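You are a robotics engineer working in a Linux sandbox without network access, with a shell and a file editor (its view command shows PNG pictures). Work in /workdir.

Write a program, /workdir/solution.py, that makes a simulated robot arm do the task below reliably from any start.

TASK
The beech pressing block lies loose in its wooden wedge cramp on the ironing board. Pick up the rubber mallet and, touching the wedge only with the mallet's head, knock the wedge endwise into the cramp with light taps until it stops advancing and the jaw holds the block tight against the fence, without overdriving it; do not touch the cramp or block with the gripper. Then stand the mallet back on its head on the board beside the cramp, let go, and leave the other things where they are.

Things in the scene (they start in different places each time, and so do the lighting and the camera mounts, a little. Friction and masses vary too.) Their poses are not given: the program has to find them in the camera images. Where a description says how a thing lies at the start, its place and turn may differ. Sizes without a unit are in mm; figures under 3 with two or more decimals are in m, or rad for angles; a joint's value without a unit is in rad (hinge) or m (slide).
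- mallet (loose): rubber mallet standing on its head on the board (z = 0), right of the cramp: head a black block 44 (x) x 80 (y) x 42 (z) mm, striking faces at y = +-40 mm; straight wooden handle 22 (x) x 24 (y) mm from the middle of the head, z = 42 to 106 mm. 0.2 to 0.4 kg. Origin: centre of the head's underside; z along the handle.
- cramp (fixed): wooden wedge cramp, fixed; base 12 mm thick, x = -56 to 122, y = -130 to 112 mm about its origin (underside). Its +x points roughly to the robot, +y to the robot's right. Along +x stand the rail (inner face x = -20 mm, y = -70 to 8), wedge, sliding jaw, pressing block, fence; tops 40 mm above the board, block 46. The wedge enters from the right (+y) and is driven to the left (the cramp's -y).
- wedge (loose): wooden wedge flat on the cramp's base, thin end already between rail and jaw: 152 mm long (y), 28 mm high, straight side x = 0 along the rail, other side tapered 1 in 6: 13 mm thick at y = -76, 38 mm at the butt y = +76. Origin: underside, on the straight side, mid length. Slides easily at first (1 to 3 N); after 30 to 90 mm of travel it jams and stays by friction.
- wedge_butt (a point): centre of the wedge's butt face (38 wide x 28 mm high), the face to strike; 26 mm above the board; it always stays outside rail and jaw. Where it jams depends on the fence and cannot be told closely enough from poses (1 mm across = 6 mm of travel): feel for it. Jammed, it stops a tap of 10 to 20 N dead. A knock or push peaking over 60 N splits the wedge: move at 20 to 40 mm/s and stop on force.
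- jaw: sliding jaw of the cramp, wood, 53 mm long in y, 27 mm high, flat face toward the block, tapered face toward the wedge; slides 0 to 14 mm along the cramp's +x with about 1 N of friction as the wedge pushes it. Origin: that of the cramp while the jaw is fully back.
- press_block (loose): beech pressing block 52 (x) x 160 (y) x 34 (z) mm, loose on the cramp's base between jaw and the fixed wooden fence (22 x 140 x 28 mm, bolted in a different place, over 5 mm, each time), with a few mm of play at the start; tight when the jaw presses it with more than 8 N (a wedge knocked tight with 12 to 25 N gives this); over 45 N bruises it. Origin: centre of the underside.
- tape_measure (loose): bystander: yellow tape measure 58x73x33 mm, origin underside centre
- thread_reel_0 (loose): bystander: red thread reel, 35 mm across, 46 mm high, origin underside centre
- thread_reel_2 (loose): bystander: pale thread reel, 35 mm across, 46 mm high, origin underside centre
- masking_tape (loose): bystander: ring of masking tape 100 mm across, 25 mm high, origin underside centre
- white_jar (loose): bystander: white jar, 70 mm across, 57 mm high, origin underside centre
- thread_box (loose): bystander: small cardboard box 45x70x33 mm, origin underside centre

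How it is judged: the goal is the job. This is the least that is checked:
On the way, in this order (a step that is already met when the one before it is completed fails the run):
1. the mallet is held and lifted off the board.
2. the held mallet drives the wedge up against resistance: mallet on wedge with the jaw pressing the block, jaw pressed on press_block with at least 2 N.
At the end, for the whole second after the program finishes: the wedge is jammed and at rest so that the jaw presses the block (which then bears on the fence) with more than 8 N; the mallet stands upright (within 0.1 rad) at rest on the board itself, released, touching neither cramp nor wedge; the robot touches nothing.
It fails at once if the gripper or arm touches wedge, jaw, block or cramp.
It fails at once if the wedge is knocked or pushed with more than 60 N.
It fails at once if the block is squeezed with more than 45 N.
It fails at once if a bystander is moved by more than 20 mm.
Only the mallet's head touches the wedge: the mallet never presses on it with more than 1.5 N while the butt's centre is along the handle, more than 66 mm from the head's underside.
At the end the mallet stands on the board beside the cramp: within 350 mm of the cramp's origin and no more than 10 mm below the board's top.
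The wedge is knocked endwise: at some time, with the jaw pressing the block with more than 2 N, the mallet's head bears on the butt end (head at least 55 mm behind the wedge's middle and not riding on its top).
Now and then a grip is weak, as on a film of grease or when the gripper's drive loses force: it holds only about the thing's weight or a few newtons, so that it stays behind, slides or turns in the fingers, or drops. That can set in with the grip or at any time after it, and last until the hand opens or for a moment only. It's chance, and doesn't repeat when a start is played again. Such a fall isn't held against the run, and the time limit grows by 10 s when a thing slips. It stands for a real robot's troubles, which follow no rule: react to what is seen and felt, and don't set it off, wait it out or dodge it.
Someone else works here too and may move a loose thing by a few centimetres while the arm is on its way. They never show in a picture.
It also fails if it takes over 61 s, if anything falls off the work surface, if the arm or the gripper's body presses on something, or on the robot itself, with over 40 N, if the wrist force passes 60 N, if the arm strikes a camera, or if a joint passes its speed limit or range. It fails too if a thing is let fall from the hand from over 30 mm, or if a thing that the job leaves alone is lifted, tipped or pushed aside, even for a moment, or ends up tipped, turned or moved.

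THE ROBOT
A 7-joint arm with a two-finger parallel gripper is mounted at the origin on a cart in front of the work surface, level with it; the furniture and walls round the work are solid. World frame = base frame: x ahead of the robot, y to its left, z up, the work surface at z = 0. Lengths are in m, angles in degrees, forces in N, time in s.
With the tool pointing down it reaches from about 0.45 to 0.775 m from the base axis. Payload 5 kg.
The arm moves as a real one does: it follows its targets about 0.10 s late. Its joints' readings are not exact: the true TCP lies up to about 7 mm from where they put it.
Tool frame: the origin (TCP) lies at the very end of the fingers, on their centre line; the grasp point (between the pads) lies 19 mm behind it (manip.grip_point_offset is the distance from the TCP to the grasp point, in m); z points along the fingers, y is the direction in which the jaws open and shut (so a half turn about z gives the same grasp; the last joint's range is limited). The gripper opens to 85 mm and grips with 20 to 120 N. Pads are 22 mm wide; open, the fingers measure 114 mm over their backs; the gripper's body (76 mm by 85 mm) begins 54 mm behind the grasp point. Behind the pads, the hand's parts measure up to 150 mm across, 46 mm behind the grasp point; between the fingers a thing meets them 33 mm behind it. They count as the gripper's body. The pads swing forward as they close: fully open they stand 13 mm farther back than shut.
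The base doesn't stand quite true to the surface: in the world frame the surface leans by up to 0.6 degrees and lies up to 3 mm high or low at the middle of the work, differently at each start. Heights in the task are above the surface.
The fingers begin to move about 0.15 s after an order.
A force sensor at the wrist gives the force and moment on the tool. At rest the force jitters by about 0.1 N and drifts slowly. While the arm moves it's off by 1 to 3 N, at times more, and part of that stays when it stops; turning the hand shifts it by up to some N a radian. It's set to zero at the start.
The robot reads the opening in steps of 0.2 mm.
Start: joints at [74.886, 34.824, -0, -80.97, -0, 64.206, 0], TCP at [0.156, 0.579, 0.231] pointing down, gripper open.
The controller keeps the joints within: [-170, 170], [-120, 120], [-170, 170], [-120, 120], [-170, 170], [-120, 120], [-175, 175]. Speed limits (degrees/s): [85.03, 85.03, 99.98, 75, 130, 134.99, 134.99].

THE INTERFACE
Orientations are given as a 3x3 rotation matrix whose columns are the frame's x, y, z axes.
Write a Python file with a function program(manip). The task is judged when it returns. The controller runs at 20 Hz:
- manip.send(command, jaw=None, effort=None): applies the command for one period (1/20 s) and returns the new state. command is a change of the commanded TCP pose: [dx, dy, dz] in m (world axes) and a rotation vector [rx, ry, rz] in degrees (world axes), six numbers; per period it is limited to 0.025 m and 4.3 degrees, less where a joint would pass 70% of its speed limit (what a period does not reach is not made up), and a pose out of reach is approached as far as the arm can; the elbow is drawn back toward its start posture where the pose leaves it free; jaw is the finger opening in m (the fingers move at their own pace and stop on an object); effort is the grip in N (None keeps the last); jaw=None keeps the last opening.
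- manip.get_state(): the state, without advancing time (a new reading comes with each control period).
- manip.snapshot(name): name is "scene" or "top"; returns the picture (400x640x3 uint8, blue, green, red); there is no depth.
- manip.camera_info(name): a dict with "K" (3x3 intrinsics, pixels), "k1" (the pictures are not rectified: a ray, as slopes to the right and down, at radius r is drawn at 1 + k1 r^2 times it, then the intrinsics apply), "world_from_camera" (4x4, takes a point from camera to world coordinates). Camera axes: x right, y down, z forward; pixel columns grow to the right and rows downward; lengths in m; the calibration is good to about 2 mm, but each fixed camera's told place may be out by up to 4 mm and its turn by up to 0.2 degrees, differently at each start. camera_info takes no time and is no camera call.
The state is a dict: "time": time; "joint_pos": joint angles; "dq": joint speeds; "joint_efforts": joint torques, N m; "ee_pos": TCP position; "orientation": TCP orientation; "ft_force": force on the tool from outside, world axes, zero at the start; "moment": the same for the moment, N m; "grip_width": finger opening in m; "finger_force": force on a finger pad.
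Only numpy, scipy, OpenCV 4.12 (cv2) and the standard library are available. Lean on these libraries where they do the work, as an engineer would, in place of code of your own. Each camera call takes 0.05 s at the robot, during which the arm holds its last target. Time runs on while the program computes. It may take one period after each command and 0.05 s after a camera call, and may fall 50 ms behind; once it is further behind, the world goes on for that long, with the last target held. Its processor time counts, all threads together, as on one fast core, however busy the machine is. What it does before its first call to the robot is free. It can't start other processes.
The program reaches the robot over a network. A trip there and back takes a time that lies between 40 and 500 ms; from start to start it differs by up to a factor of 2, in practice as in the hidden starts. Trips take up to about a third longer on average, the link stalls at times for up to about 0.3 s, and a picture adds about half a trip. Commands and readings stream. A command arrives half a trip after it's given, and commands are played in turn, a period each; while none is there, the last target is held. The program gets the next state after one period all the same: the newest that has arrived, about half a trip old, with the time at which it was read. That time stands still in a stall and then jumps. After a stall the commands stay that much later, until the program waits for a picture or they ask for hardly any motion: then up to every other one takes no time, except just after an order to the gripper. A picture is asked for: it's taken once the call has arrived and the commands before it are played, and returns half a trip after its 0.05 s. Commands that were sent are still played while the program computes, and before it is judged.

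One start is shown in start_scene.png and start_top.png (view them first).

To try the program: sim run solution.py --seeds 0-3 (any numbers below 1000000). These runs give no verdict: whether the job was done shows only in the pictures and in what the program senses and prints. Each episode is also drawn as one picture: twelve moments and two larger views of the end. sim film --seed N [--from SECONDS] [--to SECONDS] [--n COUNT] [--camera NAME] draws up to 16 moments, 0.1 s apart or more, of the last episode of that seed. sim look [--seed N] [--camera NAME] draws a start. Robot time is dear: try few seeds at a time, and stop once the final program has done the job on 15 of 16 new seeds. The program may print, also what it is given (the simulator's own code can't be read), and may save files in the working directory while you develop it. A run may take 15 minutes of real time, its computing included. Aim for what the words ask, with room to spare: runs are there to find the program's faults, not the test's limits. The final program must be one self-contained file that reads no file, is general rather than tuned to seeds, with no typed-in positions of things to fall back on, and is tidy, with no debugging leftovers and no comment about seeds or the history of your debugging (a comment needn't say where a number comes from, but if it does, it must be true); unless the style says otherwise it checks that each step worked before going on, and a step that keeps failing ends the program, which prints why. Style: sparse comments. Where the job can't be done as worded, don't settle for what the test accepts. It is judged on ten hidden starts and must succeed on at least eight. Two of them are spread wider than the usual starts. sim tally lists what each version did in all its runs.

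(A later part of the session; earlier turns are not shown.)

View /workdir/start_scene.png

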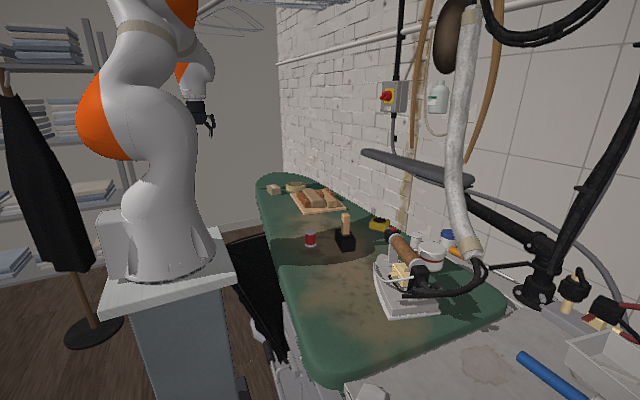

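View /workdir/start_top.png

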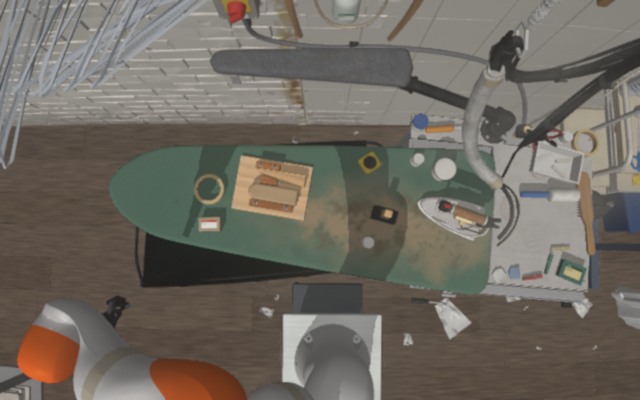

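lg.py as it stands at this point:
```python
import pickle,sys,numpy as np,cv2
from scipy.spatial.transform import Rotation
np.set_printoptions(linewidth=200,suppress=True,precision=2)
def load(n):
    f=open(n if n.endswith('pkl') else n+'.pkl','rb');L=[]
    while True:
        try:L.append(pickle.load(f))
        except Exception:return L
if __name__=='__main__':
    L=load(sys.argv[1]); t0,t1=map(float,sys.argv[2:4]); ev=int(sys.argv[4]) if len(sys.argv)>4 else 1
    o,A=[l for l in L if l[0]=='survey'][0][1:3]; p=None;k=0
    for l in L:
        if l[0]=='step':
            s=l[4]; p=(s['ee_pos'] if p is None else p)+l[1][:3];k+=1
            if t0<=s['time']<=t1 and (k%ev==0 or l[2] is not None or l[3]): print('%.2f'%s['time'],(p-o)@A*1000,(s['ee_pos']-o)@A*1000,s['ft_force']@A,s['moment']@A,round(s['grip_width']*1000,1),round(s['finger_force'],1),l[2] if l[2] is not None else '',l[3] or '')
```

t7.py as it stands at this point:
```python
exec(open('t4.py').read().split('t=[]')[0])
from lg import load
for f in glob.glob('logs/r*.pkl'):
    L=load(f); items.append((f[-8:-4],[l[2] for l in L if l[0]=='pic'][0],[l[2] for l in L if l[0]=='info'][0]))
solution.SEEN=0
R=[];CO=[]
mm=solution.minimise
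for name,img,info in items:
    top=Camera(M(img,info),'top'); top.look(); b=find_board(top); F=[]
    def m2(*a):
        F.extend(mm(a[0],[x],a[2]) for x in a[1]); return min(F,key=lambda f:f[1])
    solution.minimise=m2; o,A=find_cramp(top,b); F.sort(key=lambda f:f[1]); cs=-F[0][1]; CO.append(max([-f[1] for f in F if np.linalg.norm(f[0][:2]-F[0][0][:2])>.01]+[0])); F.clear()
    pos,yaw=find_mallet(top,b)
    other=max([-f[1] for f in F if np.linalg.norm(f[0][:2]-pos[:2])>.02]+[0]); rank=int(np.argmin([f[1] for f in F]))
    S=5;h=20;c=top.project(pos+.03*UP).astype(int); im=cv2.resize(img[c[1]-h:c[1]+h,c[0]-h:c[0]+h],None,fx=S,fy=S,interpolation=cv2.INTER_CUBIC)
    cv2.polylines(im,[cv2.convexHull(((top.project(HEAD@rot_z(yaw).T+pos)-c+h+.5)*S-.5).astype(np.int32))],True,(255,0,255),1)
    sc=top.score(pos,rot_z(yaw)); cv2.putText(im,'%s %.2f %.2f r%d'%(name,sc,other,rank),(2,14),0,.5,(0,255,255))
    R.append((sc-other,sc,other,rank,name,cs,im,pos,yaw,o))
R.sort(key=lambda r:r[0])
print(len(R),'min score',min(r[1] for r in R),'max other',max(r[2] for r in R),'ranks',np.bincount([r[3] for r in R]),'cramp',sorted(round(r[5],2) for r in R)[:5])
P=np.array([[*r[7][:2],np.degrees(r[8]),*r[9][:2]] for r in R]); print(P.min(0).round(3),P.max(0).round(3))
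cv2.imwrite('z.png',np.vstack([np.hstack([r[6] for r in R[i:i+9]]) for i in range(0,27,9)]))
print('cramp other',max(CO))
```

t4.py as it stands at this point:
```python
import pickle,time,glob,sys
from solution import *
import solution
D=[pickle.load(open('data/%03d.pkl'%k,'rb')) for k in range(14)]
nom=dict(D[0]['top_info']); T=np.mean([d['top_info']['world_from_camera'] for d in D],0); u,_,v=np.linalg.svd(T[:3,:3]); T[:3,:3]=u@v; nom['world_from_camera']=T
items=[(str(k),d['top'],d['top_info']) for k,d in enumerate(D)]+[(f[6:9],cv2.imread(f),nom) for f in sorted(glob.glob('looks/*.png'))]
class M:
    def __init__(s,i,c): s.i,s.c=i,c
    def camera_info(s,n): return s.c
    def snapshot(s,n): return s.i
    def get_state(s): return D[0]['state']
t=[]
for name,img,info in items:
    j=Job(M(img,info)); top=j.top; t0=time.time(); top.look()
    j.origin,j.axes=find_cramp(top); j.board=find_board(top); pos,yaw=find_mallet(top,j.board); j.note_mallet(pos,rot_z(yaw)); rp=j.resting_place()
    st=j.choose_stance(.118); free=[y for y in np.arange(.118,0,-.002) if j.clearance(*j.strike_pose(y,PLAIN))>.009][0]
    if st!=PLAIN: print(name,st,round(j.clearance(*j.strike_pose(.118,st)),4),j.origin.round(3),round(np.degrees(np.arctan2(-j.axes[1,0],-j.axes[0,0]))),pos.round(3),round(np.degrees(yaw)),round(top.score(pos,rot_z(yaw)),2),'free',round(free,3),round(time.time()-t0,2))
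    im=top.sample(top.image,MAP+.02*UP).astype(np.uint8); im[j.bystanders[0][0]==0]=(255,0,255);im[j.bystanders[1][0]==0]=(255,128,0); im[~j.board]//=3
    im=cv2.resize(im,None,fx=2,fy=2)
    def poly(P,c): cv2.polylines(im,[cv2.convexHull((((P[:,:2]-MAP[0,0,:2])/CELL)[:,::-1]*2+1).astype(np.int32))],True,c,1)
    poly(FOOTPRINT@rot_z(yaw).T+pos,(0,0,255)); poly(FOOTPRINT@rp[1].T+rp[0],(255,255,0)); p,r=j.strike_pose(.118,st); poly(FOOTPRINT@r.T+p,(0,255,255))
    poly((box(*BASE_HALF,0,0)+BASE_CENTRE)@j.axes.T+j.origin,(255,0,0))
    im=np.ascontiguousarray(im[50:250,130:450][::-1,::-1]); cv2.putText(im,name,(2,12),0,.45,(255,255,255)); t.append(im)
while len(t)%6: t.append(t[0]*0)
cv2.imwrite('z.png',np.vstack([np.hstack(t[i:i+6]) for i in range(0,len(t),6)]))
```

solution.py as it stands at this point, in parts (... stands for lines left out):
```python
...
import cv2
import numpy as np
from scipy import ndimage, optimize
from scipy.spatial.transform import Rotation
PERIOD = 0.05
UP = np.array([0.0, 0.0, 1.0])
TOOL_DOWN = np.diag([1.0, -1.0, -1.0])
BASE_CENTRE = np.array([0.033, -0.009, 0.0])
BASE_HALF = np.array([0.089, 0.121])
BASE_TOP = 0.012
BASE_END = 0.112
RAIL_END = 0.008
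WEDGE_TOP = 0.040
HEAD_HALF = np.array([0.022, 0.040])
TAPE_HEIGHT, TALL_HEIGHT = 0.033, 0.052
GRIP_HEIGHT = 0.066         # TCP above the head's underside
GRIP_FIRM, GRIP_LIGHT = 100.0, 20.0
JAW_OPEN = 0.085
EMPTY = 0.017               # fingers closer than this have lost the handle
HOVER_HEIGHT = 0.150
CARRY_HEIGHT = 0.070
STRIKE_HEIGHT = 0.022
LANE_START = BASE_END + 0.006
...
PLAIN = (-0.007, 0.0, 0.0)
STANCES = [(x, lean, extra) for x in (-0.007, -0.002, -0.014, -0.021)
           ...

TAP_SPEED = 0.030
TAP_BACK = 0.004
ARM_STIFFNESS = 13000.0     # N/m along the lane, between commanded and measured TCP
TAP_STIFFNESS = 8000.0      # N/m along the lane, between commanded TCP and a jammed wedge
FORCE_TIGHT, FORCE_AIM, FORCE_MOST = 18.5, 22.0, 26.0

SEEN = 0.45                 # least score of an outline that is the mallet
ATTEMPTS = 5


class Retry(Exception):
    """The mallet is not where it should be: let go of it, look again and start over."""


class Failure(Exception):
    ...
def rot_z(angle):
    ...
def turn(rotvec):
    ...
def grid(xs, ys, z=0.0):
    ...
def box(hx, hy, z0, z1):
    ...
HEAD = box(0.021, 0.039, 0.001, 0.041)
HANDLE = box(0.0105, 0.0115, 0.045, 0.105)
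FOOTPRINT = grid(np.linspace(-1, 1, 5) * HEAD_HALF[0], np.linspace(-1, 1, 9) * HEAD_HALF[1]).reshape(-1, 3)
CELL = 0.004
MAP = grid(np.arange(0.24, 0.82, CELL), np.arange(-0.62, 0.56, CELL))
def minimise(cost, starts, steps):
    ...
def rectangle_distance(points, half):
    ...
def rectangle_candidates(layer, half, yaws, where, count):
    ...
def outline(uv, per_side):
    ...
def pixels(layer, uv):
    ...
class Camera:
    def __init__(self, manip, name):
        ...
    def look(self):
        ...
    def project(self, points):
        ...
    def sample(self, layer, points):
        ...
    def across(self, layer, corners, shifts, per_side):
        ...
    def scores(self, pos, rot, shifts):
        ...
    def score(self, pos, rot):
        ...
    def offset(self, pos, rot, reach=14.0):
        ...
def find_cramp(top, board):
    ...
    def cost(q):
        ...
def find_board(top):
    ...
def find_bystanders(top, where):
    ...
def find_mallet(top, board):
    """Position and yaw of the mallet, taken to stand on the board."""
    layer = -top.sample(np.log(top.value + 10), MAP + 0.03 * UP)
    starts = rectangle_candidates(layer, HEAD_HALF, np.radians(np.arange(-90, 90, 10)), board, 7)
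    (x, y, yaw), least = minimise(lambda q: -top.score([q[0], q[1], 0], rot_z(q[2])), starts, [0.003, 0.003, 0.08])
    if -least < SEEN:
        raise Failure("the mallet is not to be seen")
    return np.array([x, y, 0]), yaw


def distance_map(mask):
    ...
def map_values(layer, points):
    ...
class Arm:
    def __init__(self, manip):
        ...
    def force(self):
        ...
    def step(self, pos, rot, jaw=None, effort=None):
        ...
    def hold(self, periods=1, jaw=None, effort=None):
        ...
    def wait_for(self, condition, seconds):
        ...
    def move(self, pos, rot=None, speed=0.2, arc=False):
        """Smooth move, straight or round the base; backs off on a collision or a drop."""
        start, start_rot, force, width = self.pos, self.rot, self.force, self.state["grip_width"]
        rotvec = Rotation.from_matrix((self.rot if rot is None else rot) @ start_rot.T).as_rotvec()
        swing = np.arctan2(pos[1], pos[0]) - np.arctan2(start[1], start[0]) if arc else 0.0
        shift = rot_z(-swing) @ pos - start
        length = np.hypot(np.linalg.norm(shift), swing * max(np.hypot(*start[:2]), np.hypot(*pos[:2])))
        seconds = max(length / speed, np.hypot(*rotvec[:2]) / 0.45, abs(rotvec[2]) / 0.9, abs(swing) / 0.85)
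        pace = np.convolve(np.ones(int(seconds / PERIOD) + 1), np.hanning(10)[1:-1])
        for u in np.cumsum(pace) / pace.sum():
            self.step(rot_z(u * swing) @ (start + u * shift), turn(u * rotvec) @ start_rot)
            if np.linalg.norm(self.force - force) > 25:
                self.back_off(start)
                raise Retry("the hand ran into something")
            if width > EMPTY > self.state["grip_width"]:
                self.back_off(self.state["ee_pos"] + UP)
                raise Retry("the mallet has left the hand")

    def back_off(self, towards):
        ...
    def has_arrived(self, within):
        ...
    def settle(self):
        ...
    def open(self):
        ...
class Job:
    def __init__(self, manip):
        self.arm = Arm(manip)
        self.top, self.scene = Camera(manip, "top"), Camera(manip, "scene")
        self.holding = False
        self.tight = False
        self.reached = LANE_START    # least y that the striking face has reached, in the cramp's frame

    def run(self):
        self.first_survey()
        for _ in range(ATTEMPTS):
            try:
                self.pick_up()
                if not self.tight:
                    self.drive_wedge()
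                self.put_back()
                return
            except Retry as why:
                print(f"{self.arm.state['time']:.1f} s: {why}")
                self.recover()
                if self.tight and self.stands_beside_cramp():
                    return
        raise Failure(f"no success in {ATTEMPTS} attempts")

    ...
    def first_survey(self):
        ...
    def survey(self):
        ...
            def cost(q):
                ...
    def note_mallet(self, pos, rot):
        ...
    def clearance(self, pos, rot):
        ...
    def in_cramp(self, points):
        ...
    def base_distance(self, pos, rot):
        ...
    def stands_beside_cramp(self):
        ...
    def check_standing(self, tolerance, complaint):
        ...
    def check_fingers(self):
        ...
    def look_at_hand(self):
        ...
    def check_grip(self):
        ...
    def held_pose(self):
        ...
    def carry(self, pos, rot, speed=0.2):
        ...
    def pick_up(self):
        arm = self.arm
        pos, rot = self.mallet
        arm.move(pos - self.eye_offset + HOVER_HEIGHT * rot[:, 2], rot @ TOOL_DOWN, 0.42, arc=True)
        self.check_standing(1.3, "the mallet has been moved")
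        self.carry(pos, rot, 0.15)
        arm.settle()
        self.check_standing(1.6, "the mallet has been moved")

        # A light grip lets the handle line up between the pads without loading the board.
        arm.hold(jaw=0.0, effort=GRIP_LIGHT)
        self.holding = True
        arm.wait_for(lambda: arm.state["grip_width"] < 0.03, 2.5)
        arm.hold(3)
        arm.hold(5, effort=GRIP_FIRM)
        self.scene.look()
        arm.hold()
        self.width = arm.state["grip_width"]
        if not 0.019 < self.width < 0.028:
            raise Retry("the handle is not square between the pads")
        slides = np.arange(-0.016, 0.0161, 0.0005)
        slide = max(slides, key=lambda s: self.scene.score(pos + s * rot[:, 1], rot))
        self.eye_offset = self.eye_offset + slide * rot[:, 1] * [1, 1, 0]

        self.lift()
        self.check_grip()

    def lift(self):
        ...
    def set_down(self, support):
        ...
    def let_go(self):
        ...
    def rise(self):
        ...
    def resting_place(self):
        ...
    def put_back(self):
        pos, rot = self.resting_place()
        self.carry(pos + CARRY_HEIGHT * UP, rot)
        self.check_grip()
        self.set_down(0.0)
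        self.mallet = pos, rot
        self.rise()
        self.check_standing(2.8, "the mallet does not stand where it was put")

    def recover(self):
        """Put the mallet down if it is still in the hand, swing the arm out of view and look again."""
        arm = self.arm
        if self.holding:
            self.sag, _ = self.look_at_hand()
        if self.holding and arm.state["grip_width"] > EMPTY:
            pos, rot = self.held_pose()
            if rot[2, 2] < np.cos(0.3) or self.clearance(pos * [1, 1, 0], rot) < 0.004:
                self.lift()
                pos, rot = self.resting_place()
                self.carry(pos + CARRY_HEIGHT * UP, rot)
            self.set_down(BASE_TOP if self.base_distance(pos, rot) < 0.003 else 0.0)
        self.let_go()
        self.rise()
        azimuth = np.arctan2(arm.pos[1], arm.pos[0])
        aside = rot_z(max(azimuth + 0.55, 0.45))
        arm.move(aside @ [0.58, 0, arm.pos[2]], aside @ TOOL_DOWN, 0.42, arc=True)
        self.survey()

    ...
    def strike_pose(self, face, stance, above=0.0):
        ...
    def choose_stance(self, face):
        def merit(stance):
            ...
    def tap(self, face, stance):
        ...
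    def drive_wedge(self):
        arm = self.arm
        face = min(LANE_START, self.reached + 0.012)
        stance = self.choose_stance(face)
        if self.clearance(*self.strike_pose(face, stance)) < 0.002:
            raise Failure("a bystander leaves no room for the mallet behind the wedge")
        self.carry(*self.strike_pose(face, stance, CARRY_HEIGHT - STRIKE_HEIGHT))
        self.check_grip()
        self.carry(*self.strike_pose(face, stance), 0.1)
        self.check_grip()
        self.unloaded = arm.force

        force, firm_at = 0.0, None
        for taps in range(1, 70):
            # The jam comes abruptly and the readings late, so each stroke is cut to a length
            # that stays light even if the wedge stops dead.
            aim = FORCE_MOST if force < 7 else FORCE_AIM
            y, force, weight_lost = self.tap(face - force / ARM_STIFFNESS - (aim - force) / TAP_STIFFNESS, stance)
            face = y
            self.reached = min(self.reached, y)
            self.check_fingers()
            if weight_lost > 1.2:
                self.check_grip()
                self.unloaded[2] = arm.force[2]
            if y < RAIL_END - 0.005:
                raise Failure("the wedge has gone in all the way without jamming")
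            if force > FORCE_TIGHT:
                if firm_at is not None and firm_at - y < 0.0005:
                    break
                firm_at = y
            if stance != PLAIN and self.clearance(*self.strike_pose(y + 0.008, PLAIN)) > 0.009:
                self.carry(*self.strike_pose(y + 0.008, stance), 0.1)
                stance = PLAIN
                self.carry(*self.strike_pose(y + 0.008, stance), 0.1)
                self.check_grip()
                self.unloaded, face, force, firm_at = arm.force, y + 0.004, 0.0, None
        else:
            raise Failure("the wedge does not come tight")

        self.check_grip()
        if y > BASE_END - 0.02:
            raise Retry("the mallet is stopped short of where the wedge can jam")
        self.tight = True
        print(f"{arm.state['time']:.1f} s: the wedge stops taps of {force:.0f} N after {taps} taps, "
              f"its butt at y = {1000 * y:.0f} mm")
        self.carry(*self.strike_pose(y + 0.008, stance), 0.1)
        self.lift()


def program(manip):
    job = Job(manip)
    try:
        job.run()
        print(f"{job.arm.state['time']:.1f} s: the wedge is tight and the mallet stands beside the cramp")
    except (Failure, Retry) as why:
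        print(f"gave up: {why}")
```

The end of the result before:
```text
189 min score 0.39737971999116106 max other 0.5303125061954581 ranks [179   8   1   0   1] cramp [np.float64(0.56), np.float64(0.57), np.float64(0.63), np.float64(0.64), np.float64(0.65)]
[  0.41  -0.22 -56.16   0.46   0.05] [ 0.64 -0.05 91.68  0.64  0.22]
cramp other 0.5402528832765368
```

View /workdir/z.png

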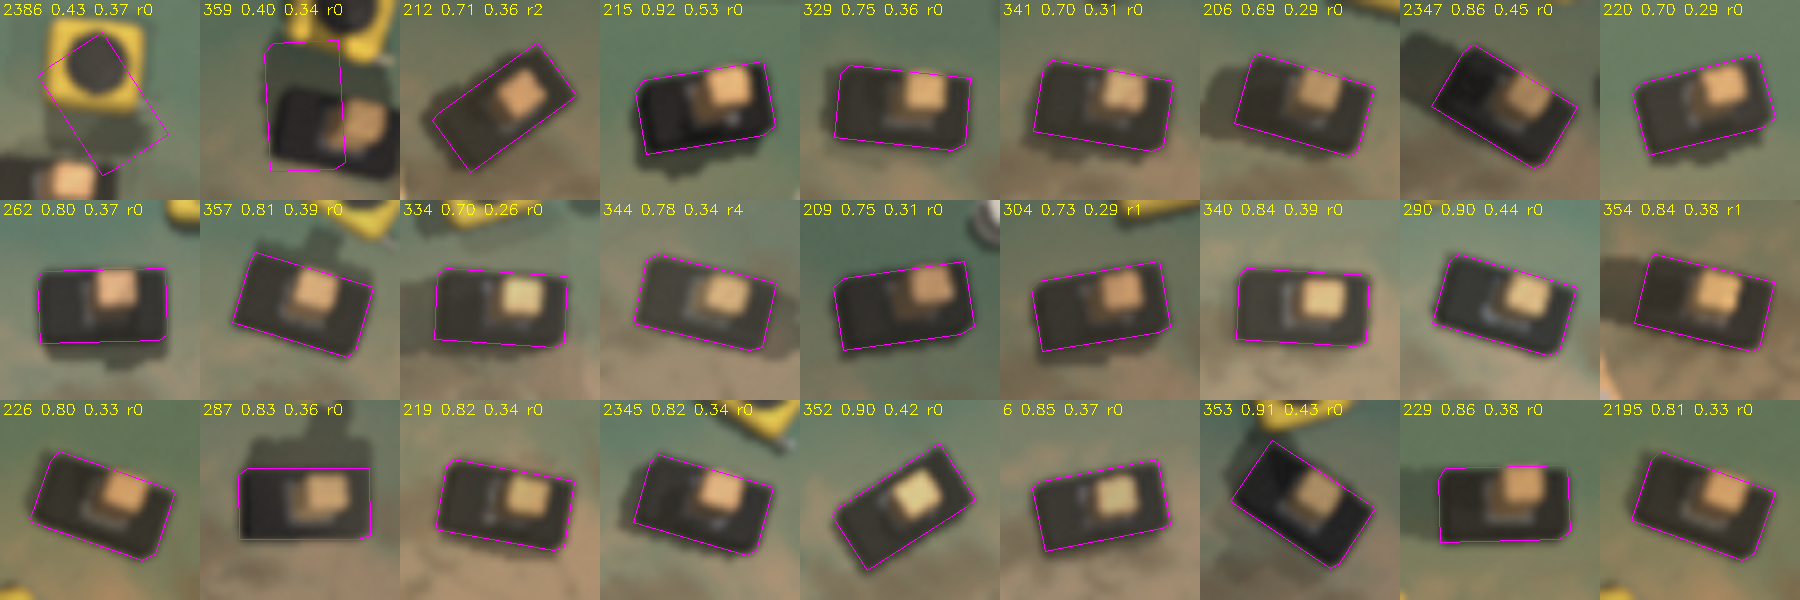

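```bash
cd /workdir; python3 - <<'E'
exec(open('ed.py').read())
rep(between("    layer = -top.sample(np.log(top.value","    (x, y, yaw), least = minimise(lambda q: -top.score"),'''    value = top.sample(top.value, MAP + 0.03 * UP)
    darkness = -np.log(np.minimum(value, 0.8 * np.median(value[board])) + 10)
    yaws = np.radians(np.arange(-90, 90, 12))
    span = np.arange(-0.016, 0.017, 0.004)
    starts = []
    for x, y, _ in rectangle_candidates(darkness, HEAD_HALF, yaws, board, 5):
        centre = np.array([x, y, 0])
        places = grid(span, span).reshape(-1, 3) + centre
        shifts = top.project(places) - top.project(centre)
        scores = np.array([top.scores(centre, rot_z(yaw), shifts) for yaw in yaws])
        k, i = np.unravel_index(scores.argmax(), scores.shape)
        starts.append([*places[i, :2], yaws[k]])
''')
save()
E
sed -i 's/CO.append(max(/CO.append(-cs+max(/' t7.py; time python3 t7.py
```

View /workdir/z.png

```text
189 min score 0.3436192769092633 max other 0.5381469466847179 ranks [178   4   3   1   3] cramp [np.float64(0.56), np.float64(0.57), np.float64(0.63), np.float64(0.64), np.float64(0.65)]
[  0.41  -0.22 -34.9    0.46   0.05] [ 0.68 -0.05 36.9   0.64  0.22]
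cramp other -0.21459894320448225

real	0m59.315s
user	0m58.:00s
sys	0m0.711s
```

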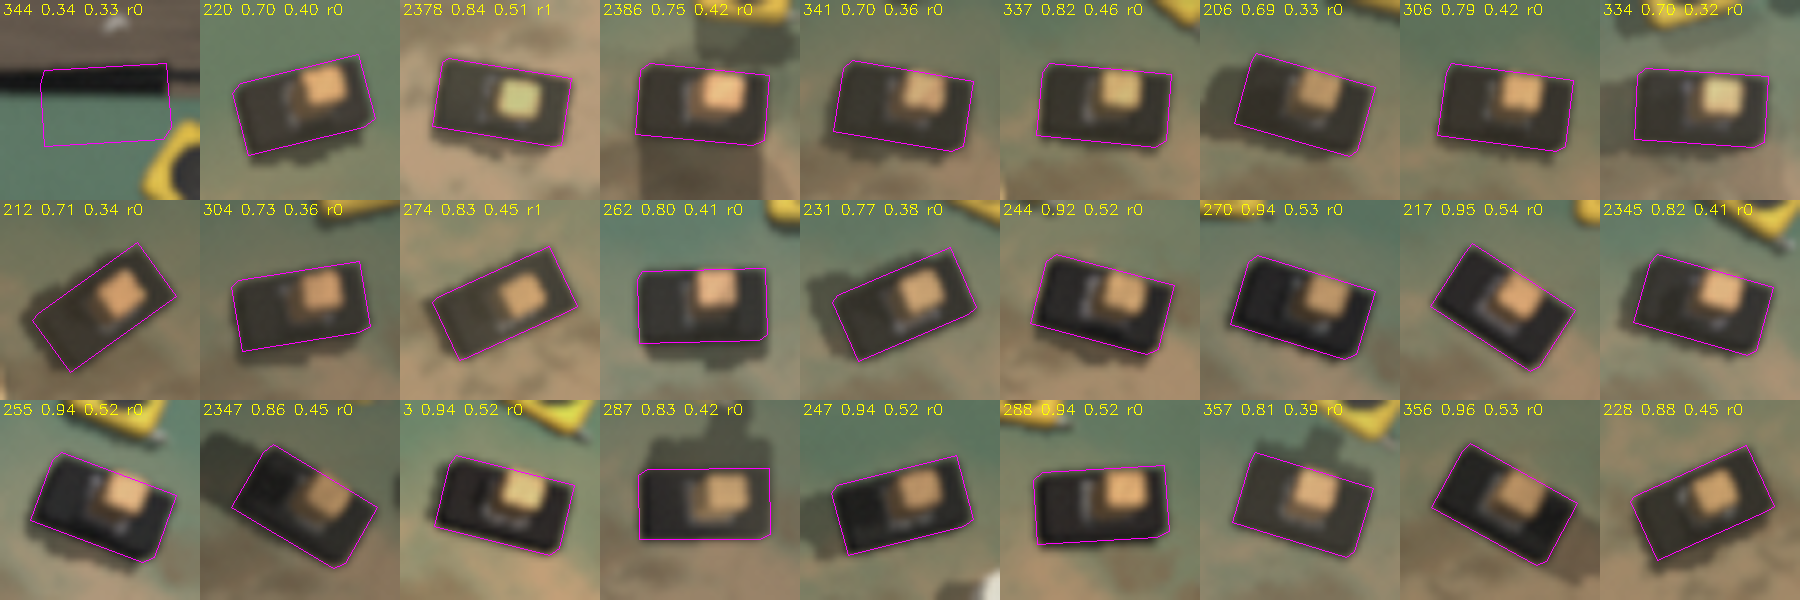

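```bash
cd /workdir; python3 - <<'E'
exec(open('ed.py').read())
rep("    darkness = -np.log(np.minimum(value, 0.8 * np.median(value[board])) + 10)\n",
"    darkness = np.clip(0.8 - value / np.median(value[board]), 0, 0.45) * (distance_map(~board) > 0.015)\n")
rep("rectangle_candidates(darkness, HEAD_HALF, yaws, board, 5)","rectangle_candidates(darkness, HEAD_HALF, yaws, board, 6)")
save()
E
python3 t7.py; cat > t9.py <<'E'
from lg import load
from solution import *
import glob
for n in sorted(glob.glob('logs/r*.pkl')):
    L=load(n); info={l[1]:l[2] for l in L if l[0]=='info'}
    class M:
        def camera_info(s,k): return info[k]
        def snapshot(s,k): return img
    cam=Camera(M(),'scene'); out=[];sh=None
    for l in L:
        if l[0]=='pic' and l[1]=='scene': img=l[2]; cam.look()
        if l[0]=='off':
            s,sc=cam.offset(l[1],l[2]); out.append('(%.1f,%.1f)%.2f'%(*s,sc))
            if sh is None: sh=cam.shift=s
    print(n[-8:-4],*out)
E
python3 t9.py
```

```text
189 min score 0.6915786739831024 max other 0.4536830080225488 ranks [181   4   1   2   0   1] cramp [np.float64(0.56), np.float64(0.57), np.float64(0.63), np.float64(0.64), np.float64(0.65)]
[  0.41  -0.22 -34.9    0.46   0.05] [ 0.64 -0.05 36.9   0.64  0.22]
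cramp other -0.21459894320448225
2061 (-0.9,0.9)0.97 (-6.7,-2.2)0.79 (0.1,0.0)0.83 (0.0,0.1)0.84 (0.0,-0.0)0.90 (-0.1,0.1)0.99 (0.2,-0.0)0.96 (0.5,0.2)0.97 (-0.0,-0.1)0.98 (0.2,0.2)1.02
2063 (0.0,-0.9)1.00 (-0.0,-0.2)0.91 (-0.1,-0.2)0.91 (0.2,-0.2)0.92 (0.3,-0.0)0.86 (0.4,0.3)0.79 (0.6,0.6)0.82 (0.3,-0.1)0.85 (0.5,0.2)0.87
2170 (2.4,0.7)1.11 (0.0,-0.0)1.11 (-0.1,-0.1)1.06 (0.0,0.1)0.95 (-0.4,-0.2)1.01 (-0.4,-0.3)1.01 (-0.3,-0.4)1.01 (-0.4,-0.2)1.02 (-0.3,-0.1)1.08
2190 (-0.7,0.4)1.09 (0.0,0.0)1.05 (0.1,0.1)0.88 (-0.0,-0.2)0.90 (0.6,-1.0)1.07 (1.3,-0.1)1.09 (1.0,0.4)0.92 (1.2,0.3)0.97 (1.1,0.5)0.95 (1.2,-0.4)1.01
2192 (0.1,-0.8)1.07 (3.5,3.2)1.09 (-0.0,0.0)1.07 (-0.0,-0.0)1.06 (0.3,-0.0)1.02 (1.0,-0.5)1.02 (0.8,-0.3)1.04 (0.8,0.2)0.92 (0.6,0.3)0.99 (0.5,-0.3)0.89 (0.5,0.0)0.88
2195 (-0.6,-1.7)1.08 (0.3,4.4)1.02 (-0.3,0.1)1.00 (-0.4,0.1)1.02 (0.1,-0.0)0.92 (0.6,0.1)1.12 (0.7,0.1)1.15 (0.7,0.5)1.00 (0.8,0.4)0.96 (0.7,0.5)0.99 (0.6,0.7)1.03
2200 (0.4,1.4)0.93 (-0.0,0.0)0.87 (-0.2,-0.1)0.93 (0.3,0.2)0.92 (0.2,0.3)1.02 (0.3,0.1)1.02 (0.4,0.2)0.96 (0.3,0.3)1.03 (0.2,-0.1)1.11
2345 (-0.1,-1.7)1.11 (0.0,-0.0)1.10 (-0.2,0.1)1.02 (0.1,0.0)0.92 (0.0,-0.2)0.93 (0.1,0.2)0.94 (0.2,0.0)0.93 (0.1,-0.1)0.94 (-0.0,0.4)1.07
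2347 (-0.6,-1.6)1.06 (-8.4,-0.0)1.05 (0.1,0.1)1.00 (-0.2,-0.5)0.80 (-0.2,-0.2)0.88 (0.5,0.3)0.95 (0.4,0.2)0.88 (0.5,0.5)0.96 (0.3,0.0)0.95 (0.3,0.5)1.02
2348 (-1.2,-1.4)1.05 (2.8,-2.7)0.96 (0.0,0.2)1.01 (0.1,0.1)1.01 (-0.1,-0.1)0.95 (-0.0,-0.2)0.90 (0.3,-0.0)0.86 (0.3,-0.1)0.89 (-0.0,-0.3)0.90 (-0.0,0.3)0.92
2350 (-0.7,0.9)0.99 (-0.1,0.0)0.96 (-0.0,-0.1)0.89 (0.2,-0.0)0.89 (1.3,0.0)0.85 (1.2,-0.1)0.72 (1.3,-0.1)0.83 (1.1,0.2)0.84 (1.1,0.6)0.87
2378 (1.2,2.0)0.93 (-6.4,4.9)0.89 (-0.0,0.2)0.92 (-0.2,0.3)0.86 (-0.1,0.2)0.84 (-0.3,0.2)0.98 (-0.3,-0.0)0.95 (-0.3,-0.1)0.93 (-0.1,0.1)0.96 (-0.3,0.2)0.94 (-0.5,-0.1)1.03
2386
2389 (0.0,1.1)1.12 (0.0,0.0)1.07 (0.0,0.0)1.07 (-0.2,0.3)1.04 (0.8,0.3)0.97 (0.6,0.1)0.96 (1.0,0.3)0.94 (0.5,0.5)0.99 (0.6,0.3)1.07
2402 (-1.4,-0.1)1.11 (-9.7,-0.7)1.01 (0.2,-0.0)1.06 (-0.0,0.0)1.00 (0.2,-0.4)0.92 (0.4,-0.1)0.96 (0.4,-0.2)0.96 (0.7,-0.3)0.96 (0.1,0.1)0.96 (0.2,0.1)1.05
```

```bash
cd /workdir; sed -i 's/^SEEN = 0.45 /SEEN = 0.5  /' solution.py; cat > inj.sh <<'E'
# name seed condition
(cat solution.py wrap.txt; cat <<F
S=dict(on=False,done=False,high=0)
def INJECT(s,c,jaw,effort,st):
    z=st['ee_pos'][2]; w=st['grip_width']; t=st['time']
    if not S['done'] and not S['on'] and w<.03 and ($3): S['on']=True; print('inject at %.1f'%t)
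    if S['on']:
        if jaw is not None and jaw>.05: S['on']=False; S['done']=True
        else:
            S['high']+=z>.12; jaw=0.0 if S['high']>3 else .0248
    return c,jaw,effort
F
) > inj_$1.py; sim run inj_$1.py --seeds $2 | cut -c1-520 | sed -E 's/^    taps .*( [^ ]+ [^ ]+ [^ ]+ [^ ]+ [^ ]+)$/    taps ...\1/'
E
bash inj.sh a 25 "st['finger_force']>90" ; bash inj.sh b 21 "len(TAPS)==7"; bash inj.sh c 22 "len(TAPS)==23"
```

```text
seed 25: ran (42.23 s, 0.43 s of it while the program computed)
  peaks (forces smoothed over 0.04 s; joint_speed as a share of its limit): {'wrist_N': 24.04, 'joint_speed': 0.42}
  printed:
    logs/r219783_4008
    mallet [ 0.532 -0.146  0.   ] [ 0.  0. -4.] cramp [0.581 0.046 0.   ] eye [ 0.7  2.4 -0. ]
    inject at 6.0
    7.8 s: the mallet has left the hand
    mallet [ 0.532 -0.154  0.   ] [ 0.  0. -4.] cramp [0.581 0.046 0.   ] eye [ 0. -6. -0.]
    picked 17.2 eye [ 0. -6.  0.] width 22.9
    33.5 s: the wedge stops taps of 20 N after 25 taps, its butt at y = 48 mm
    40.7 s: the wedge is tight and the mallet stands beside the cramp
    looks 0.6:(0.5,0.7)1.03 3.6:(0.0,0.0)1.05 5.0:(-0.1,0.0)1.06 7.8:(-1.1,14.4)0.27 8.1:(-0.9,13.9)0.26 13.2:(-0.1,0.1)1.05 14.7:(-0.3,0.2)0.99 17.2:(-0.2,0.2)0.97 18.3:(-0.0,0.2)0.95 19.5:(0.1,0.3)0.93 33.5:(0.2,0.2)0.89 36.0:(-0.1,0.0)0.95 40.9:(-0.0,0.4)0.99
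    taps ... 54.2/1.9 51.6/2.6 49.1/6.5 48.2/23.3 48.3/20.5
seed 25 drawn, picture: /workdir/pics/film_32_25.png
1 run
seed 21: ran (49.68 s, 0.54 s of it while the program computed)
  peaks (forces smoothed over 0.04 s; joint_speed as a share of its limit): {'wrist_N': 21.91, 'joint_speed': 0.47}
  printed:
    logs/r219845_4034
    mallet [ 0.568 -0.116  0.   ] [  0.   0. -15.] cramp [0.585 0.12  0.   ] eye [-3.2 -4.  -0. ]
    picked 7.4 eye [-2.2 -0.1  0. ] width 22.9
    inject at 13.9
    15.3 s: the mallet has slipped in the fingers
    mallet [ 0.566 -0.014  0.006] [  9.   0. -12.] cramp [0.585 0.12  0.   ] eye [-2.2 -0.1  0. ]
    picked 24.4 eye [-1.9  1.3  0. ] width 22.9
    41.4 s: the wedge stops taps of 20 N after 27 taps, its butt at y = 31 mm
    48.1 s: the wedge is tight and the mallet stands beside the cramp
    looks 0.6:(-0.2,-1.7)1.11 3.5:(0.1,0.0)1.10 4.9:(-0.2,0.1)1.03 7.4:(0.1,-0.1)0.92 8.6:(0.1,-0.2)0.93 9.8:(0.1,-0.0)0.95 15.3:(0.1,2.7)0.94 15.6:(0.1,2.7)0.94 20.5:(-0.0,-0.1)1.04 21.9:(-0.2,-0.1)1.02 24.4:(0.1,0.1)0.90 25.4:(0.2,-0.1)0.95 26.6:(0.1,0.2)0.97 41.4:(0.1,0.1)0.94 43.9:(0.1,-0.1)0.96 48.4:(0.0,0.4)1.06
    taps ... 35.8/2.3 32.9/1.5 31.3/18.0 31.2/20.0 31.2/20.4
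seed 21 drawn, picture: /workdir/pics/film_33_21.png
1 run
seed 22: ran (50.65 s, 0.51 s of it while the program computed)
  peaks (forces smoothed over 0.04 s; joint_speed as a share of its limit): {'wrist_N': 20.2, 'joint_speed': 0.44}
  printed:
    logs/r219909_4060
    mallet [ 0.578 -0.098  0.   ] [ 0.  0. 31.] cramp [0.591 0.168 0.   ] eye [ 3.5  2.3 -0. ]
    picked 8.2 eye [ 5.6 -1.1 -0. ] width 22.6
    inject at 24.1
    25.7 s: the mallet has slipped in the fingers
    mallet [0.614 0.075 0.012] [ 0. -1.  8.] cramp [0.591 0.168 0.   ] eye [ 5.6 -1.1 -0. ]
    picked 35.2 eye [ 6.4 -7.6 -0. ] width 22.6
    42.1 s: the wedge stops taps of 19 N after 8 taps, its butt at y = 38 mm
    49.0 s: the wedge is tight and the mallet stands beside the cramp
    looks 0.7:(-0.8,1.0)0.99 3.5:(-0.0,-0.0)0.96 5.2:(0.0,-0.1)0.89 8.2:(0.1,-0.1)0.89 9.6:(1.3,-0.0)0.85 10.8:(1.2,-0.1)0.72 25.7:(1.4,2.6)0.79 26.0:(1.4,2.7)0.79 31.2:(0.1,0.1)0.85 32.8:(0.1,0.1)0.86 35.2:(-0.1,-0.0)0.85 36.0:(-0.1,0.0)0.84 37.3:(-0.2,0.0)0.86 42.1:(0.0,-0.0)0.80 44.6:(-0.5,0.1)0.82 49.3:(-0.6,0.0)0.86
    taps ... 45.5/2.3 42.6/2.7 39.7/2.3 38.4/20.5 38.5/19.4
seed 22 drawn, picture: /workdir/pics/film_34_22.png
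1 run
```

```bash
cd /workdir; bash inj.sh d 26 "len(LOOKS)==4 and st['ee_pos'][1]>-.02" ; bash inj.sh e 4 "len(TAPS)>1 and float(TAPS[-1].split('/')[1])>18 and z>.092"; bash inj.sh f 204 "len(TAPS)==6"; bash inj.sh g 23 "len(TAPS)>1 and z>.13 and st['ee_pos'][1]<.035"
```

```text
seed 26: ran (47.24 s, 0.46 s of it while the program computed)
  peaks (forces smoothed over 0.04 s; joint_speed as a share of its limit): {'wrist_N': 19.42, 'joint_speed': 0.43}
  printed:
    logs/r219986_4099
    mallet [ 0.539 -0.054  0.   ] [ 0.  0. 32.] cramp [0.544 0.163 0.   ] eye [ 2.6  3.8 -0. ]
    picked 7.3 eye [2.6 3.8 0. ] width 22.6
    inject at 8.0
    8.5 s: the mallet has left the hand
    mallet [0.584 0.002 0.   ] [ 0.  0. 12.] cramp [0.544 0.163 0.   ] eye [2.6 3.8 0. ]
    picked 17.2 eye [3.3 0.4 0. ] width 23.3
    38.5 s: the wedge stops taps of 19 N after 34 taps, its butt at y = 24 mm
    45.7 s: the wedge is tight and the mallet stands beside the cramp
    looks 0.6:(-0.0,1.1)1.12 3.3:(0.0,0.0)1.07 4.8:(0.0,0.0)1.07 7.3:(0.0,0.2)1.04 8.5:(0.8,18.6)0.61 8.7:(-11.8,8.9)0.37 13.3:(-0.2,-0.0)1.06 14.7:(-0.2,-0.0)1.06 17.2:(-0.1,0.2)1.00 18.1:(0.0,0.1)0.99 19.3:(0.0,-0.1)0.96 38.5:(0.2,0.2)0.91 41.0:(-0.4,0.4)0.99 45.9:(-0.3,0.2)1.07
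    taps ... 29.0/2.6 26.5/4.4 24.9/16.2 24.6/18.6 24.5/19.3
seed 26 drawn, picture: /workdir/pics/film_35_26.png
1 run
seed 4: ran (47.17 s, 0.53 s of it while the program computed)
  peaks (forces smoothed over 0.04 s; joint_speed as a share of its limit): {'wrist_N': 20.87, 'joint_speed': 0.41}
  printed:
    logs/r220047_4125
    mallet [ 0.509 -0.053  0.   ] [ 0.  0. 12.] cramp [0.557 0.192 0.   ] eye [-1.7 -3.  -0. ]
    picked 7.8 eye [-1.6 -3.5 -0. ] width 22.9
    28.1 s: the wedge stops taps of 21 N after 31 taps, its butt at y = 31 mm
    inject at 29.0
    30.5 s: the mallet has left the hand
    mallet [0.552 0.093 0.012] [-2.  0. -9.] cramp [0.557 0.192 0.   ] eye [-1.6 -3.5 -0. ]
    picked 39.9 eye [-1.5 -2.5 -0. ] width 22.9
    45.6 s: the wedge is tight and the mallet stands beside the cramp
    looks 0.6:(-0.0,-0.9)1.00 3.4:(-0.0,-0.1)0.91 5.2:(-0.1,-0.2)0.91 7.8:(0.1,-0.1)0.93 9.0:(0.3,0.0)0.87 10.3:(0.5,0.4)0.79 28.1:(0.5,0.6)0.84 30.8:(0.9,16.8)0.82 35.7:(0.1,-0.0)0.89 37.2:(0.1,-0.1)0.82 39.9:(0.2,0.3)0.88 41.4:(0.0,-0.0)0.88 45.8:(0.3,0.5)0.86
    taps ... 37.1/2.8 34.3/1.7 32.1/10.8 31.5/19.7 31.5/20.9
seed 4 drawn, picture: /workdir/pics/film_36_4.png
1 run
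seed 204: ran (53.03 s, 0.5 s of it while the program computed)
  peaks (forces smoothed over 0.04 s; joint_speed as a share of its limit): {'wrist_N': 22.24, 'joint_speed': 0.44}
  printed:
    logs/r220101_4151
    mallet [ 0.575 -0.18   0.   ] [  0.   0. -28.] cramp [0.544 0.158 0.   ] eye [ 1.8  0.4 -0. ]
    picked 7.7 eye [-0.4 -3.6 -0. ] width 22.9
    inject at 14.5
    18.3 s: the mallet has slipped in the fingers
    mallet [ 0.656 -0.021  0.   ] [ 0.  0. -8.] cramp [0.544 0.158 0.   ] eye [-0.4 -3.6 -0. ]
    picked 30.0 eye [-0.8 -6.5 -0. ] width 22.9
    44.6 s: the wedge stops taps of 22 N after 18 taps, its butt at y = 49 mm
    51.5 s: the wedge is tight and the mallet stands beside the cramp
    looks 0.6:(-0.7,0.4)1.09 3.8:(-0.0,0.0)1.05 5.2:(0.0,0.1)0.88 7.7:(0.2,0.1)0.90 9.8:(0.5,-0.8)1.08 11.3:(0.6,-0.6)1.11 18.3:(1.8,4.2)1.08 18.5:(1.8,4.2)1.08 26.2:(0.1,-0.4)1.01 27.6:(0.1,-0.5)1.03 30.0:(0.3,-0.3)0.95 31.6:(0.2,-0.7)1.09 32.8:(0.1,-0.8)1.09 39.6:(0.2,-0.4)0.93 44.6:(0.3,-0.3)0.97 47.2:(0.2,-0.3)0.97 51.7:(0.2,-0.3)1.00
    taps ... 55.4/2.2 52.5/2.1 50.0/7.6 49.2/20.5 49.2/21.7
seed 204 drawn, picture: /workdir/pics/film_37_204.png
1 run
seed 23: ran (37.48 s, 0.66 s of it while the program computed)
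  peaks (forces smoothed over 0.04 s; joint_speed as a share of its limit): {'wrist_N': 22.97, 'joint_speed': 0.43}; upsets: ['mallet was moved 27 mm at 2.3 s']
  printed:
    logs/r220158_4176
    mallet [ 0.523 -0.06   0.   ] [ 0.  0. 17.] cramp [0.523 0.165 0.   ] eye [-0.7 -4.  -0. ]
    3.1 s: the mallet has been moved
    mallet [ 0.544 -0.044  0.   ] [ 0.  0. 16.] cramp [0.523 0.165 0.   ] eye [-0.7 -4.  -0. ]
    picked 11.0 eye [ 0.5 -8.3 -0. ] width 22.9
    30.6 s: the wedge stops taps of 22 N after 31 taps, its butt at y = 33 mm
    inject at 32.5
    33.1 s: the mallet has left the hand
    mallet [ 0.488 -0.051  0.   ] [ 0.  0. -6.] cramp [0.523 0.165 0.   ] eye [ 0.5 -8.3 -0. ]
    35.7 s: the wedge is tight and the mallet stands beside the cramp
    looks 0.6:(-1.3,-1.3)1.05 3.3:(2.8,-2.7)0.96 6.8:(0.2,0.0)1.01 8.6:(0.2,0.0)1.01 11.0:(-0.2,-0.3)0.94 12.2:(0.1,-0.3)0.88 13.7:(0.3,-0.2)0.84 30.6:(0.3,-0.2)0.89 33.1:(1.1,21.3)0.92 33.3:(1.3,21.4)0.96
    taps ... 38.4/2.1 35.6/2.7 33.7/15.9 33.4/22.0 33.4/22.1
seed 23 drawn, picture: /workdir/pics/film_38_23.png
1 run
```

```bash
cd /workdir; python3 - <<'E'
exec(open('ed.py').read())
rep(between("        for _ in range(ATTEMPTS):","        raise Failure(f\"no success"),'''        for attempt in range(ATTEMPTS):
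            try:
                if attempt:
                    self.recover()
                    if self.tight and self.stands_beside_cramp():
                        return
                self.pick_up()
                if not self.tight:
                    self.drive_wedge()
                self.put_back()
                return
            except Retry as why:
                print(f"{self.arm.state['time']:.1f} s: {why}")
''')
rep("    except (Failure, Retry) as why:","    except Failure as why:")
rep("ATTEMPTS = 5","ATTEMPTS = 6")
rep("self.reached + 0.012","self.reached + 0.022")
rep("self.base_distance(pos, rot) < 0.003 else","self.base_distance(pos, rot) < 0.01 else")
rep("self.clearance(pos * [1, 1, 0], rot) < 0.004","self.clearance(pos * [1, 1, 0], rot) < 0.006")
rep("if np.linalg.norm(self.force - force) > 25:","if np.linalg.norm(self.force) > np.linalg.norm(force) + 20:")
rep('''                raise Failure("the wedge has gone in''','''                self.check_grip()
                raise Failure("the wedge has gone in''')
rep("        self.tight = False\n","        self.sag = 0.0\n        self.tight = False\n")
save()
t=open('t7.py').read()+'''
az=lambda p:np.degrees(np.arctan2(p[0]-.06,p[1]+.78))
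for r in sorted(R,key=lambda r:-az(r[7]))[:8]: print(r[4],r[7].round(3),round(az(r[7]),1))
print([(r[4],r[9].round(2)) for r in sorted(R,key=lambda r:-r[9][0])[:3]],[(r[4],r[9].round(2)) for r in sorted(R,key=lambda r:r[9][0])[:3]])
'''
open('t7b.py','w').write(t)
t=open('t4.py').read().replace("j.origin,j.axes=find_cramp(top); j.board=find_board(top);","j.board=find_board(top); j.origin,j.axes=find_cramp(top,j.board);").replace(" t.append(im)","\n    if st!=PLAIN or np.linalg.norm(rp[0]-j.origin)>.24: t.append(im)")
open('t4.py','w').write(t)
E
python3 t7b.py; python3 t4.py
```

View /workdir/z.png

```text
196 min score 0.6915786739831024 max other 0.4536830080225488 ranks [188   4   1   2   0   1] cramp [np.float64(0.56), np.float64(0.57), np.float64(0.63), np.float64(0.64), np.float64(0.65)]
[  0.41  -0.22 -34.9    0.46   0.05] [ 0.64 -0.05 36.9   0.64  0.22]
cramp other -0.21459894320448225
215 [ 0.64 -0.16  0.  ] 43.1
328 [ 0.62 -0.18  0.  ] 42.8
1 [ 0.61 -0.18  0.  ] 42.3
209 [ 0.57 -0.22  0.  ] 42.1
272 [ 0.6  -0.17  0.  ] 41.7
326 [ 0.62 -0.15  0.  ] 41.5
245 [ 0.62 -0.15  0.  ] 41.5
220 [ 0.6  -0.16  0.  ] 41.3
[('216', array([0.64, 0.17, 0.  ])), ('251', array([0.62, 0.09, 0.  ])), ('205', array([0.62, 0.07, 0.  ]))] [('267', array([0.46, 0.1 , 0.  ])), ('279', array([0.46, 0.22, 0.  ])), ('329', array([0.47, 0.1 , 0.  ]))]
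7 (-0.007, 0.4, 0.0) 0.0162 [0.542 0.113 0.   ] -9 [ 0.585 -0.164  0.   ] 23 1.03 free 0.098 0.29
13 (-0.002, 0.0, 0.0) 0.0122 [0.593 0.109 0.   ] -11 [ 0.518 -0.176  0.   ] -1 0.91 free 0.114 0.32
204 (-0.002, 0.4, 0.0) 0.0093 [0.539 0.163 0.   ] -7 [ 0.569 -0.176  0.   ] -29 0.95 free 0.074 0.31
205 (-0.007, 0.4, 0.0) 0.0223 [0.619 0.07  0.   ] -8 [ 0.518 -0.177  0.   ] 22 1.02 free 0.114 0.32
209 (-0.007, 0.4, 0.0) 0.0138 [0.545 0.114 0.   ] -18 [ 0.568 -0.216  0.   ] 8 0.75 free 0.092 0.32
226 (-0.021, 0.4, 0.0) 0.0097 [0.518 0.068 0.   ] 6 [ 0.578 -0.18   0.   ] -20 0.8 free 0.046 0.31
236 (-0.002, 0.0, 0.0) 0.0096 [0.525 0.09  0.   ] 10 [ 0.492 -0.145  0.   ] -33 0.97 free 0.114 0.3
237 (-0.007, 0.4, 0.0) 0.01 [0.528 0.076 0.   ] 3 [ 0.47 -0.17  0.  ] -29 1.0 free 0.08 0.31
242 (-0.007, 0.55, 0.003) 0.0134 [0.594 0.177 0.   ] -9 [ 0.596 -0.153  0.   ] 17 0.98 free 0.07 0.33
244 (-0.007, 0.4, 0.0) 0.0131 [0.548 0.056 0.   ] 1 [ 0.515 -0.182  0.   ] -15 0.92 free 0.088 0.31
259 (-0.007, 0.55, 0.003) 0.0106 [0.576 0.061 0.   ] 2 [ 0.515 -0.186  0.   ] 16 1.02 free 0.064 0.32
299 (-0.007, 0.55, 0.003) 0.01 [0.538 0.09  0.   ] 3 [ 0.616 -0.142  0.   ] 15 0.96 free 0.064 0.33
324 (-0.007, 0.4, 0.0) 0.0196 [0.566 0.148 0.   ] -8 [ 0.613 -0.118  0.   ] 11 0.97 free 0.108 0.32
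328 (-0.014, 0.0, 0.0) 0.0131 [0.566 0.138 0.   ] 4 [ 0.617 -0.179  0.   ] -30 0.95 free 0.116 0.32
346 (-0.007, 0.7, 0.005) 0.0124 [0.572 0.172 0.   ] -8 [ 0.51  -0.101  0.   ] 7 0.95 free 0.06 0.33
353 (-0.007, 0.55, 0.003) 0.0156 [0.555 0.102 0.   ] 10 [ 0.525 -0.095  0.   ] -35 0.91 free 0.074 0.34
```

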